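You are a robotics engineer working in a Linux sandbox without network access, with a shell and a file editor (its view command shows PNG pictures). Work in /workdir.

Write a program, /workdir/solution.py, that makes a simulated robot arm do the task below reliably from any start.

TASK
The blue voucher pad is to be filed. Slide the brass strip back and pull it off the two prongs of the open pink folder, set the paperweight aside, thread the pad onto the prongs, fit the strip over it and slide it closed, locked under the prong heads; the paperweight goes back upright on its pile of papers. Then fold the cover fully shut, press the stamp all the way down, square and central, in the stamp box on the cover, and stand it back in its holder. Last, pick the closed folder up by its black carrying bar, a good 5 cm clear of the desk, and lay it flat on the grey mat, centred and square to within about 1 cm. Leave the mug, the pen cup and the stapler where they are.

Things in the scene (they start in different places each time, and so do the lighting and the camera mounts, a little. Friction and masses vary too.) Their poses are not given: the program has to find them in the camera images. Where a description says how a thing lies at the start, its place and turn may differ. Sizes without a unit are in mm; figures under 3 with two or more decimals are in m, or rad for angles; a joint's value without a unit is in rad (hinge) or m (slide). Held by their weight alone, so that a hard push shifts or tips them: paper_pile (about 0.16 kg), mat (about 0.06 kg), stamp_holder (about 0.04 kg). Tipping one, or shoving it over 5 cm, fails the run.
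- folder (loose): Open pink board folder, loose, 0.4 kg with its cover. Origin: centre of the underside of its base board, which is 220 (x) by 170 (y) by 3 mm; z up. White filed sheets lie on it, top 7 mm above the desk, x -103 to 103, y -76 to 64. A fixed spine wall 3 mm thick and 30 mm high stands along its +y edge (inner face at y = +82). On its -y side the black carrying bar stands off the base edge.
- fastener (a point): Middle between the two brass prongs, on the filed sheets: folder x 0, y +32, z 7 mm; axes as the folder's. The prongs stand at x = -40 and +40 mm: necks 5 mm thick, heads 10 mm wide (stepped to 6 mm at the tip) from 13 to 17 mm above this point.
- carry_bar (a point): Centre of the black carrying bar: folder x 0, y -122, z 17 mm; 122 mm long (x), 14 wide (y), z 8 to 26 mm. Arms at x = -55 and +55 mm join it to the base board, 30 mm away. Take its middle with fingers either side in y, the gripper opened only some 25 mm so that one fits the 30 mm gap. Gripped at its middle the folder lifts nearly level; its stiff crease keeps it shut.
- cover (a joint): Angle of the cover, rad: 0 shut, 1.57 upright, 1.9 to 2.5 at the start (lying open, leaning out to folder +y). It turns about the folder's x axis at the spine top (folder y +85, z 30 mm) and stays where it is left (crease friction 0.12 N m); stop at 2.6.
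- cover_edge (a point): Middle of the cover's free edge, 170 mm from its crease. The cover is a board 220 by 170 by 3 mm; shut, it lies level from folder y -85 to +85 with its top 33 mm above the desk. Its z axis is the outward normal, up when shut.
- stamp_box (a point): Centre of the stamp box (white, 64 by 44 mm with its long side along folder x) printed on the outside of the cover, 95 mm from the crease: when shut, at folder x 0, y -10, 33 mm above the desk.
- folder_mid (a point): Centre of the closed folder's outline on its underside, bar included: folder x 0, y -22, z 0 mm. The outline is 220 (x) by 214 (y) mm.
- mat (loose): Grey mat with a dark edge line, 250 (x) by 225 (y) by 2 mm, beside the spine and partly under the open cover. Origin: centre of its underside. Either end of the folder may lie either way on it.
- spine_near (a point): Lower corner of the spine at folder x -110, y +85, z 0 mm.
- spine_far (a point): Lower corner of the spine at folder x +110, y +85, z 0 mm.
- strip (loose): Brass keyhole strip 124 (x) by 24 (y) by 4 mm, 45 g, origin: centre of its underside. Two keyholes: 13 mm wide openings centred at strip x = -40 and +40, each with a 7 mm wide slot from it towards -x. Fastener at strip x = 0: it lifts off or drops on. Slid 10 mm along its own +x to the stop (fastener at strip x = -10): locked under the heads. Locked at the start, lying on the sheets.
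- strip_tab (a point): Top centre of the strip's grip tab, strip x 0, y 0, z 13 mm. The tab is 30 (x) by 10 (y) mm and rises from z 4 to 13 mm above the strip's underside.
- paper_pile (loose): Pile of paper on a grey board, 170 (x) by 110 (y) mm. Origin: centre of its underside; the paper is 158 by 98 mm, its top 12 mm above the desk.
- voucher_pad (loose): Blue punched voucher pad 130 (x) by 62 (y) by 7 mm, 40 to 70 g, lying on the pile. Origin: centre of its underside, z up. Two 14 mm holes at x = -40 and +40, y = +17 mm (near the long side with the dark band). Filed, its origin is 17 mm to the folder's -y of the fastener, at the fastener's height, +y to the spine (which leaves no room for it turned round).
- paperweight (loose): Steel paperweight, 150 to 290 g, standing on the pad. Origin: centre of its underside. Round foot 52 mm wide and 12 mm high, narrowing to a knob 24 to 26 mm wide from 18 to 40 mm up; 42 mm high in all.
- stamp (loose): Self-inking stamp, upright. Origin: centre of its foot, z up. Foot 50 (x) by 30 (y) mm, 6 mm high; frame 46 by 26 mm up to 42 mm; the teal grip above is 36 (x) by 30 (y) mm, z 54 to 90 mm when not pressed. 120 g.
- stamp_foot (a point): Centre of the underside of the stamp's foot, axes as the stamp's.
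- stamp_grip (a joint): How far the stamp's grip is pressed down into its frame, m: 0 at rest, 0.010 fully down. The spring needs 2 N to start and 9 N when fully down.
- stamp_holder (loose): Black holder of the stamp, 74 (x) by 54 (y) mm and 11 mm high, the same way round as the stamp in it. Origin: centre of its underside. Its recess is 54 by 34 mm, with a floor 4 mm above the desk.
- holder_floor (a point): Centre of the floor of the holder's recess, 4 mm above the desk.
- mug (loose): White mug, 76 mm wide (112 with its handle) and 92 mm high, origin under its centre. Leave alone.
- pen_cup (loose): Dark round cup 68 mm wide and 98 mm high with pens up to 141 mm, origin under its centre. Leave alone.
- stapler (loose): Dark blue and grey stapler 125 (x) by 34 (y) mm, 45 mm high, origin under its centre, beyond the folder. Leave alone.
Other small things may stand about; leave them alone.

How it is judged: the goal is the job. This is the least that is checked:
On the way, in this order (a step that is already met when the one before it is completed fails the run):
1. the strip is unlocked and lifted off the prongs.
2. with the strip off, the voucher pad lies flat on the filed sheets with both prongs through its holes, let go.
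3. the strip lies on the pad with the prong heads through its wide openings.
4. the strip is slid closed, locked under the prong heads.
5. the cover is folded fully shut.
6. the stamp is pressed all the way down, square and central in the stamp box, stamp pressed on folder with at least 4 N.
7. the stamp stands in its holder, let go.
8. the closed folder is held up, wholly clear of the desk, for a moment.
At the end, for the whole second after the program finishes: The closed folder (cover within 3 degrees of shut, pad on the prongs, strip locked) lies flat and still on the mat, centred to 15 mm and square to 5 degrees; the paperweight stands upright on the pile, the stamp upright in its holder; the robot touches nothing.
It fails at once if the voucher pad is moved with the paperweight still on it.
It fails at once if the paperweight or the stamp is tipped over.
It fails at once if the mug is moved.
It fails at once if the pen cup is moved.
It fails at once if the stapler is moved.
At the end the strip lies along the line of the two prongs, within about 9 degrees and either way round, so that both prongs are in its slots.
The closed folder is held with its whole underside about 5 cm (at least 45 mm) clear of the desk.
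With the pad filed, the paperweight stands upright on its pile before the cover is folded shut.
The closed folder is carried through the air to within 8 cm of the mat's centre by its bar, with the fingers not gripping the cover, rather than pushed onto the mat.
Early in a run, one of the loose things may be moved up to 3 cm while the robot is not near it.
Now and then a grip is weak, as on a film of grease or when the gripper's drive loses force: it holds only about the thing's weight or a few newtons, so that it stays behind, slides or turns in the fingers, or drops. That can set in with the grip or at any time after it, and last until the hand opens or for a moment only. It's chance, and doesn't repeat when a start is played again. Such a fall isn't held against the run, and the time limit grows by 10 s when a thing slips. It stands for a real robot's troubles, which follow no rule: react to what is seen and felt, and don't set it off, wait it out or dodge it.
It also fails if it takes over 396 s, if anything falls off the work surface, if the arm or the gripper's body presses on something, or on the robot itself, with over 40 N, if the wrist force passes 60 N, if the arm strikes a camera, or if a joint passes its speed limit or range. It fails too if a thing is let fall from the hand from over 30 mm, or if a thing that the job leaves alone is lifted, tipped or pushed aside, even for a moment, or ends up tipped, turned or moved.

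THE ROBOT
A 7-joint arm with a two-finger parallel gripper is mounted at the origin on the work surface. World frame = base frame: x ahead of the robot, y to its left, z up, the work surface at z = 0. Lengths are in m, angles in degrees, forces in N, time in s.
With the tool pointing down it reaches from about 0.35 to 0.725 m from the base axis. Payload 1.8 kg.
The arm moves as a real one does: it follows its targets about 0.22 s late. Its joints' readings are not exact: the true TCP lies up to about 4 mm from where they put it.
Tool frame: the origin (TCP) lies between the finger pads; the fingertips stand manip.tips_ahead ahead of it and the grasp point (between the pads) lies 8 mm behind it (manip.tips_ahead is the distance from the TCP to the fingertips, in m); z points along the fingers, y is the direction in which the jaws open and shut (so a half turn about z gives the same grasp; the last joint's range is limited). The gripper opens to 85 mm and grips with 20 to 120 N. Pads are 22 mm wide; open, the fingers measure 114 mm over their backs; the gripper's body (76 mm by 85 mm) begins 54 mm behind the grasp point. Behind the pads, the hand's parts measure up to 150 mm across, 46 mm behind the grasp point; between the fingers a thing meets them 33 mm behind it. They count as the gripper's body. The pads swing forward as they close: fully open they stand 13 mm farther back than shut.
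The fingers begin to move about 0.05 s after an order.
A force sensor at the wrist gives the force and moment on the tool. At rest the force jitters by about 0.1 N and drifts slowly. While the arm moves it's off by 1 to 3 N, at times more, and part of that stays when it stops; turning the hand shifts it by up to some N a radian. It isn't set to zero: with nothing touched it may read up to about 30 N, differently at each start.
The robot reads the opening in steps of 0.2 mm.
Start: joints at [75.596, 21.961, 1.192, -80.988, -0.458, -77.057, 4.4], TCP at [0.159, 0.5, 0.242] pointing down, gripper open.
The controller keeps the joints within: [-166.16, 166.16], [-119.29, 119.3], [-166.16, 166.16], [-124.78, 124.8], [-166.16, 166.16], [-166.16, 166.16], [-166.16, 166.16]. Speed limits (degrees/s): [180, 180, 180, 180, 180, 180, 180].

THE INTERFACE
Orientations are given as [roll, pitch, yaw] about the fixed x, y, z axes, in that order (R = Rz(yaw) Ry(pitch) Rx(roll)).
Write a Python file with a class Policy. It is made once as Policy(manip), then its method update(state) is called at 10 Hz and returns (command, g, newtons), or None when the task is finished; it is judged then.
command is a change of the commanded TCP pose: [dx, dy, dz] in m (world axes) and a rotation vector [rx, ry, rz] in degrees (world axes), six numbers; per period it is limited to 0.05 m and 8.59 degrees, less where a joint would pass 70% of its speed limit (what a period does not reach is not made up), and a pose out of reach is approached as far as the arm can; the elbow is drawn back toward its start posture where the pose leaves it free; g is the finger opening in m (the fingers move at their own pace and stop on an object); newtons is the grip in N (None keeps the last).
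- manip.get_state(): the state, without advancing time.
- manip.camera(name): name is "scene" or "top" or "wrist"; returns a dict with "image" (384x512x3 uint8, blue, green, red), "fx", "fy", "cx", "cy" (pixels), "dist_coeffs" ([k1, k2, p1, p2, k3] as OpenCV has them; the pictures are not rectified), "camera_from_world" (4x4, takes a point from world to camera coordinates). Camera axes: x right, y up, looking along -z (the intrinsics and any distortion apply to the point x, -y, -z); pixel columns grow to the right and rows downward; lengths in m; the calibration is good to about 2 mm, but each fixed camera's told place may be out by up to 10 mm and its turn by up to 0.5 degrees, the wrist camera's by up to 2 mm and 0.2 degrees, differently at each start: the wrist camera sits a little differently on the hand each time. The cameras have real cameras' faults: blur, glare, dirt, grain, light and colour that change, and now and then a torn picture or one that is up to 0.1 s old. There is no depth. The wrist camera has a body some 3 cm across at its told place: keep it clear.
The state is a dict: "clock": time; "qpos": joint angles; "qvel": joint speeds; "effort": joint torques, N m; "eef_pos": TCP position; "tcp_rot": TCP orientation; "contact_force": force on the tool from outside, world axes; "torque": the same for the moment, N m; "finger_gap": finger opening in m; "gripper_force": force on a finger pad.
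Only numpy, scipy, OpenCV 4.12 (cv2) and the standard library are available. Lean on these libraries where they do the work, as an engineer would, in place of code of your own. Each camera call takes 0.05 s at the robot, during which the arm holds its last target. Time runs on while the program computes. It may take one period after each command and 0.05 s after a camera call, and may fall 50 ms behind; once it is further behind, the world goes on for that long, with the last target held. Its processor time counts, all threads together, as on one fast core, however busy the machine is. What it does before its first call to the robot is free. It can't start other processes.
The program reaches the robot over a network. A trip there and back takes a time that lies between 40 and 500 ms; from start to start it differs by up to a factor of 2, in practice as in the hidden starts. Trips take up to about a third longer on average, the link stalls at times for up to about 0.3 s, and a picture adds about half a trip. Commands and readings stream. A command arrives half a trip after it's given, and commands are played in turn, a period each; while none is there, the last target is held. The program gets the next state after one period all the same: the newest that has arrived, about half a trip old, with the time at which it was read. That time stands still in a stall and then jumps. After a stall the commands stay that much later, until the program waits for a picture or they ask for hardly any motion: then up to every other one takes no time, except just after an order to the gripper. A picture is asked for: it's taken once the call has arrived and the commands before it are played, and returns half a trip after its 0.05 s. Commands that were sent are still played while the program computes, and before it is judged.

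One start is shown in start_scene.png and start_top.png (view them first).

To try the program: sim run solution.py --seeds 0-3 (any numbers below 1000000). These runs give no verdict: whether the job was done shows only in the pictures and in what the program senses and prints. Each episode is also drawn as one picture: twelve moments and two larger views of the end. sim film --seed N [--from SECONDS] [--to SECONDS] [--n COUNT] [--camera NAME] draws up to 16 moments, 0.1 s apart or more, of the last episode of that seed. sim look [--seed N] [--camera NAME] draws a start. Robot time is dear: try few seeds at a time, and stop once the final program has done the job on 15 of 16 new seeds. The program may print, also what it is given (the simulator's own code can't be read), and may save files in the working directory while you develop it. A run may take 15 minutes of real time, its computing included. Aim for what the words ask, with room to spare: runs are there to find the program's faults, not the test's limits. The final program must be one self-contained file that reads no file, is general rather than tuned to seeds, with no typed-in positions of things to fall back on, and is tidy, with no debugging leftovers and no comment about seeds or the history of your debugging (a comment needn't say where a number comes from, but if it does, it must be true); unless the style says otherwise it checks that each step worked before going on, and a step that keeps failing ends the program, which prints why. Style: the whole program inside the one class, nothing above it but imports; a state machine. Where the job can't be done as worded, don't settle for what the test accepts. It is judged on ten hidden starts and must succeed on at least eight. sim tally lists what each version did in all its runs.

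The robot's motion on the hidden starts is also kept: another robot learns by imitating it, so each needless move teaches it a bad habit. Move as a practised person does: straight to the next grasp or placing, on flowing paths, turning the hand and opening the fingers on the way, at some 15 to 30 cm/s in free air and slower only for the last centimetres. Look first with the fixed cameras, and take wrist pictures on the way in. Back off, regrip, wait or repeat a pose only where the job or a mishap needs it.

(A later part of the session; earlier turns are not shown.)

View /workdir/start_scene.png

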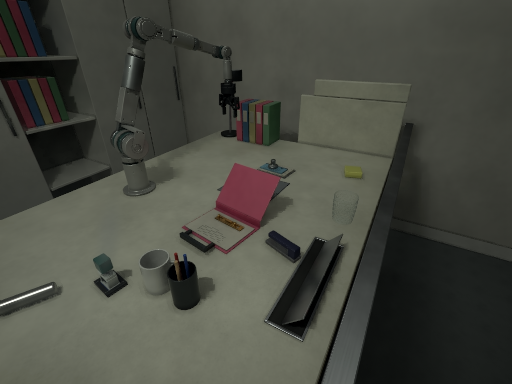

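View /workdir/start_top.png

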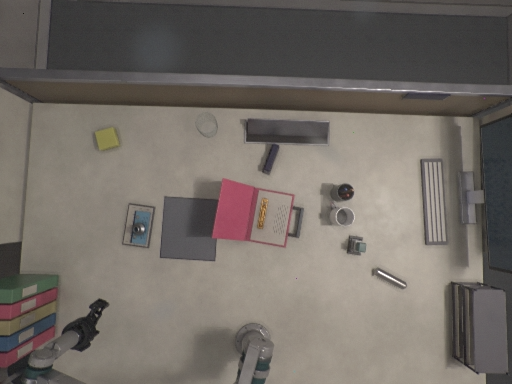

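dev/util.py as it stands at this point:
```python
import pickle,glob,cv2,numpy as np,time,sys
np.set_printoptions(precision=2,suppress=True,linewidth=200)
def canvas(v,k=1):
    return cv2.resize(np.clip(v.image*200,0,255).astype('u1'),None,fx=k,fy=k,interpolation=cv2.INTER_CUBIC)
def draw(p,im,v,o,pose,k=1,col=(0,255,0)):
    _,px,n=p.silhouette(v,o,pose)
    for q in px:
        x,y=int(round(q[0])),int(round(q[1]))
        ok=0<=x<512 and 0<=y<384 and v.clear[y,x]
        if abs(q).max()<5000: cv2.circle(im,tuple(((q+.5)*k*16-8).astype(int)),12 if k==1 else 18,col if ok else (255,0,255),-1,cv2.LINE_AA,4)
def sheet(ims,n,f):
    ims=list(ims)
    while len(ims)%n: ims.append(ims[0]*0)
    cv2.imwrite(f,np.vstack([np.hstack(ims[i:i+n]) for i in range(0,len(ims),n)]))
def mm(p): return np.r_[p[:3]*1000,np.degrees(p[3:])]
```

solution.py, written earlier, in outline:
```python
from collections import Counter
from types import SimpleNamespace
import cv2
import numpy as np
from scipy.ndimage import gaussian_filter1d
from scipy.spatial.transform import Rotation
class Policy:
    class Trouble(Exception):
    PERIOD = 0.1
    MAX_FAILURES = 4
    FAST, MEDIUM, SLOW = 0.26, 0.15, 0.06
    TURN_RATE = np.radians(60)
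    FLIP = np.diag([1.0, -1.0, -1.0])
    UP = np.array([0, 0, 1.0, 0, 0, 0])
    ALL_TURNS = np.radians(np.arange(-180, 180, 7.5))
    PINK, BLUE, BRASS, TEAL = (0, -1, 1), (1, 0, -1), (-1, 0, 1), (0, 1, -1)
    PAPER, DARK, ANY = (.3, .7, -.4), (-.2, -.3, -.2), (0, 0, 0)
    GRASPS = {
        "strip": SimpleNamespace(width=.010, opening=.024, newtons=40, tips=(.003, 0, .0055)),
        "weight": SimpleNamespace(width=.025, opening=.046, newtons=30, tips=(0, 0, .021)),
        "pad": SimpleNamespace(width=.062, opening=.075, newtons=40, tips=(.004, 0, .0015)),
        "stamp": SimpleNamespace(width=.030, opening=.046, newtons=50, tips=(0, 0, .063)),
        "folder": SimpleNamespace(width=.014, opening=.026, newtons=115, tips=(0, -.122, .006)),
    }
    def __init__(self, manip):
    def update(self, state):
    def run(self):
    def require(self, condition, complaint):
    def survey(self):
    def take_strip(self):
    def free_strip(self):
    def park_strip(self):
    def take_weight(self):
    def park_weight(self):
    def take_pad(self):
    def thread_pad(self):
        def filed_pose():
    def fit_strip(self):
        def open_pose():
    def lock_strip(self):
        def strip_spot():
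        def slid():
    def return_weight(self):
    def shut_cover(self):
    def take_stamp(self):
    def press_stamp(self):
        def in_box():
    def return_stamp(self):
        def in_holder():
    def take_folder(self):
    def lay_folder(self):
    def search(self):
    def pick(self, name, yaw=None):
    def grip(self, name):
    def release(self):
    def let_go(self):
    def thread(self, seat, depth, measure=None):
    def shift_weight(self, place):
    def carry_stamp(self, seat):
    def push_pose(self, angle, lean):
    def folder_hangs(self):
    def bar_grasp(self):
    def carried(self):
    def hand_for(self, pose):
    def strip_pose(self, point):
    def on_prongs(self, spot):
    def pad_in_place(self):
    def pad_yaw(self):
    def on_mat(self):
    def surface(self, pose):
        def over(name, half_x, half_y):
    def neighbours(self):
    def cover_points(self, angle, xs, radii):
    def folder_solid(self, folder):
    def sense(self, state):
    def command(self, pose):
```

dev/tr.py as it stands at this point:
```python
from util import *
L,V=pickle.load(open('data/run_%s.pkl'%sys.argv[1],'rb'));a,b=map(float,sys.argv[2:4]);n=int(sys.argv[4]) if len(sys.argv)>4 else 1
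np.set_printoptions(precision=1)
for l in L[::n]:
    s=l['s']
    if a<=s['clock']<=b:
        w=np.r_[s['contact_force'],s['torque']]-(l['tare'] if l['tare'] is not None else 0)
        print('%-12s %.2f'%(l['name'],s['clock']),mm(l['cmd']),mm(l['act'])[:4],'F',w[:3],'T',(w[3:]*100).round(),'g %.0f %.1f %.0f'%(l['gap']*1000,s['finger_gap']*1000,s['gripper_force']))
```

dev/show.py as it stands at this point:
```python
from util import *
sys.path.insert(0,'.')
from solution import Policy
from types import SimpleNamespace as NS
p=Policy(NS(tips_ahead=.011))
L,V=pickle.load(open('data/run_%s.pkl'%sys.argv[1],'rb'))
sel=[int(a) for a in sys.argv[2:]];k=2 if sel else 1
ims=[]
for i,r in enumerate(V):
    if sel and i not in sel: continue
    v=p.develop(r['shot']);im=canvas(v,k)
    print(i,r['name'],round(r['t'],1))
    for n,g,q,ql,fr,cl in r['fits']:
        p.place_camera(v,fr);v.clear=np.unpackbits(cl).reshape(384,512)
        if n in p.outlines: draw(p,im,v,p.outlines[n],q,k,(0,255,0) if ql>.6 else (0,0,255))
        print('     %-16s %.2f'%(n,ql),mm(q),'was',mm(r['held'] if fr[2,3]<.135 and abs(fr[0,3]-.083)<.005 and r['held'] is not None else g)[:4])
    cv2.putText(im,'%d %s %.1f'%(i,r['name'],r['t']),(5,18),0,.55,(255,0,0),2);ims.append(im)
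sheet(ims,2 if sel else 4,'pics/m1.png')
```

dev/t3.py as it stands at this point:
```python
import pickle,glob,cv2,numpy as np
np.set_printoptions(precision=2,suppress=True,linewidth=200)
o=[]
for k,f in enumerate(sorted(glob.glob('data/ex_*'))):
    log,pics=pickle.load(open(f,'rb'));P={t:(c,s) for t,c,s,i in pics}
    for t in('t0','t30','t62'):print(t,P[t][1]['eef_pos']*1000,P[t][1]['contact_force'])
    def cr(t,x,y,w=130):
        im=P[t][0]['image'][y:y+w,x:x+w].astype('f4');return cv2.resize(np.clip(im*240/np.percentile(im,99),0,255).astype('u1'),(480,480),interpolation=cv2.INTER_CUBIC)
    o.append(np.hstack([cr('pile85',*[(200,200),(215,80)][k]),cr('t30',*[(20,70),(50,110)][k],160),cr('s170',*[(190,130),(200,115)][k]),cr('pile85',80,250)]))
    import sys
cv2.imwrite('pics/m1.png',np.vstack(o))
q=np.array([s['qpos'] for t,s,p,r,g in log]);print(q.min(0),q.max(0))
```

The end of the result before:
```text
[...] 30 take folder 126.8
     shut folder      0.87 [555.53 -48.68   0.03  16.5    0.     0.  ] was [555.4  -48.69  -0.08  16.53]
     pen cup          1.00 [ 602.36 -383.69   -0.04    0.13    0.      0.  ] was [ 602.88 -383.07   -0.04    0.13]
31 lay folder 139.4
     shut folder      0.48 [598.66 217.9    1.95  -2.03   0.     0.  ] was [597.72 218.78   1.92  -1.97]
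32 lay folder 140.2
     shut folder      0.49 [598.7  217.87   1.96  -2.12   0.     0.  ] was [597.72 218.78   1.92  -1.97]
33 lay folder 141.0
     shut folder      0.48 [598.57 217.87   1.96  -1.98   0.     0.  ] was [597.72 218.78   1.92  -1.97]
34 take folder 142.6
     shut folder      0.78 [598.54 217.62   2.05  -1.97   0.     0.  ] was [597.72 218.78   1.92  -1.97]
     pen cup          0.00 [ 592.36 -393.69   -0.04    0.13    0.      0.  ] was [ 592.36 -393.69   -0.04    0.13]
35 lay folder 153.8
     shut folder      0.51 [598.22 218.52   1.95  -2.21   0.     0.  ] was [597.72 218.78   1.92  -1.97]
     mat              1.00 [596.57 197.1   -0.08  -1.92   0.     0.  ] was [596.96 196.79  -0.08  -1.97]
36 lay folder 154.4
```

```bash
cd /workdir; cat > dev/pick.py <<'E'
from util import *
sys.path.insert(0,'.')
from solution import Policy
from types import SimpleNamespace as NS
import re
p=Policy(NS(tips_ahead=.011))
# usage: pick.py regex_state zoom crop(x0,y0,x1,y1) cols runs...
k=int(sys.argv[2]);x0,y0,x1,y1=[int(a)*k for a in sys.argv[3].split(',')];ims=[]
for run in sys.argv[5:]:
  for i,r in enumerate(pickle.load(open('data/run_%s.pkl'%run,'rb'))[1]):
    if not re.search(sys.argv[1],r['name']) or not r['fits']: continue
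    v=p.develop(r['shot']);im=canvas(v,k);done=set()
    for n,g,q,ql,fr,cl in r['fits']:
        p.place_camera(v,fr);v.clear=np.unpackbits(cl).reshape(384,512)
        if n in p.outlines: draw(p,im,v,p.outlines[n],q,k,(0,255,0) if n not in done else (0,0,255))
        done.add(n);print(run,i,'%-16s %.2f'%(n,ql),mm(q))
    im=im[y0:y1,x0:x1].copy();cv2.putText(im,'%s %d'%(run[-4:],i),(5,18),0,.55,(255,0,0),2);ims.append(im)
sheet(ims,int(sys.argv[4]),'pics/m1.png')
E
R="219307144 219306773 219306547 219306938"; python3 dev/pick.py "lay|take folder" 1 0,0,512,384 4 $R; cp pics/m1.png pics/m2.png; python3 dev/pick.py "(press|return) stamp" 3 180,110,330,370 4 $R
```

View /workdir/pics/m1.png

View /workdir/pics/m2.png

```text
219307144 19 shut folder      0.79 [486.92  77.18   0.12  -8.47   0.     0.  ]
219307144 19 pen cup          0.00 [ 346.99 -337.63   -0.06    0.54    0.      0.  ]
219307144 20 shut folder      0.52 [667.29 288.68   2.03  -1.2    0.     0.  ]
219307144 20 mat              1.00 [665.39 266.2    0.01  -0.85   0.     0.  ]
219306773 30 shut folder      0.87 [555.53 -48.68   0.03  16.5    0.     0.  ]
219306773 30 pen cup          1.00 [ 602.36 -383.69   -0.04    0.13    0.      0.  ]
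219306773 31 shut folder      0.48 [598.66 217.9    1.95  -2.03   0.     0.  ]
219306773 32 shut folder      0.49 [598.7  217.87   1.96  -2.12   0.     0.  ]
219306773 33 shut folder      0.48 [598.57 217.87   1.96  -1.98   0.     0.  ]
219306773 34 shut folder      0.78 [598.54 217.62   2.05  -1.97   0.     0.  ]
219306773 34 pen cup          0.00 [ 592.36 -393.69   -0.04    0.13    0.      0.  ]
219306773 35 shut folder      0.51 [598.22 218.52   1.95  -2.21   0.     0.  ]
219306773 35 mat              1.00 [596.57 197.1   -0.08  -1.92   0.     0.  ]
219306547 18 shut folder      0.87 [ 485.12 -133.42   -0.33  -27.39    0.      0.  ]
219306547 18 pen cup          0.00 [ 612.67 -388.26   -0.15   -0.03    0.      0.  ]
219306547 19 shut folder      0.67 [484.71 282.37   1.69  -0.46   0.     0.  ]
219306547 19 mat              1.00 [483.05 256.71  -0.26  -0.67   0.     0.  ]
219306938 17 shut folder      0.87 [ 565.52 -126.7    -0.16   -4.32    0.      0.  ]
219306938 17 pen cup          0.00 [ 403.06 -320.56   -0.28    0.21    0.      0.  ]
219306938 18 shut folder      0.65 [662.24 253.56   1.78  -2.89   0.     0.  ]
219306938 18 mat              1.00 [659.25 230.95  -0.33  -2.88   0.     0.  ]
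219307144 17 stamp            0.88 [  1.18  -0.   -73.92  -0.    -0.1    0.09]
219307144 17 shut folder      0.89 [487.53  77.06   0.01  -8.27   0.     0.  ]
219307144 18 stamp            0.64 [  1.03  -0.   -73.91  -0.    -0.06   0.09]
219307144 18 stamp            0.88 [  3.8   -0.   -73.84  -0.    -2.93   0.09]
219307144 18 holder           0.95 [ 618.74 -236.31   -0.06   -3.22    0.      0.  ]
219306773 28 stamp            0.61 [  0.32  -0.   -73.49   0.    -0.04   0.1 ]
219306773 28 stamp            0.41 [ 35.86  -0.01 -90.32   0.   -17.07   0.1 ]
219306773 28 shut folder      0.91 [555.4  -48.69  -0.08  16.53   0.     0.  ]
219306773 29 stamp            0.55 [  0.71  -0.   -73.42   0.    -0.09   0.1 ]
219306773 29 stamp            0.43 [ 14.57  -0.   -88.02   0.    -5.1    0.1 ]
219306773 29 holder           1.00 [ 545.68 -280.47   -0.04  -19.61    0.      0.  ]
219306547 16 stamp            0.85 [  0.27  -0.   -73.88  -0.    -0.07   0.03]
219306547 16 shut folder      0.90 [ 483.92 -132.94   -0.26  -27.33    0.      0.  ]
219306547 17 stamp            0.70 [  1.12  -0.   -73.87  -0.    -0.12   0.03]
219306547 17 stamp            0.97 [  1.56  -0.   -76.83  -0.    -2.57   0.03]
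219306547 17 holder           1.00 [ 482.82 -404.11   -0.15    7.75    0.      0.  ]
219306938 15 stamp            0.58 [ -0.08  -0.   -73.97   0.    -0.01   0.05]
219306938 15 stamp            0.77 [ 17.22   0.   -76.39  -0.   -17.83   0.05]
219306938 15 shut folder      1.00 [ 563.65 -126.49   -0.33   -4.44    0.      0.  ]
219306938 16 stamp            0.71 [ 17.52  -0.   -76.37  -0.   -17.83   0.05]
219306938 16 holder           1.00 [ 487.35 -384.34   -0.28   -5.45    0.      0.  ]
```

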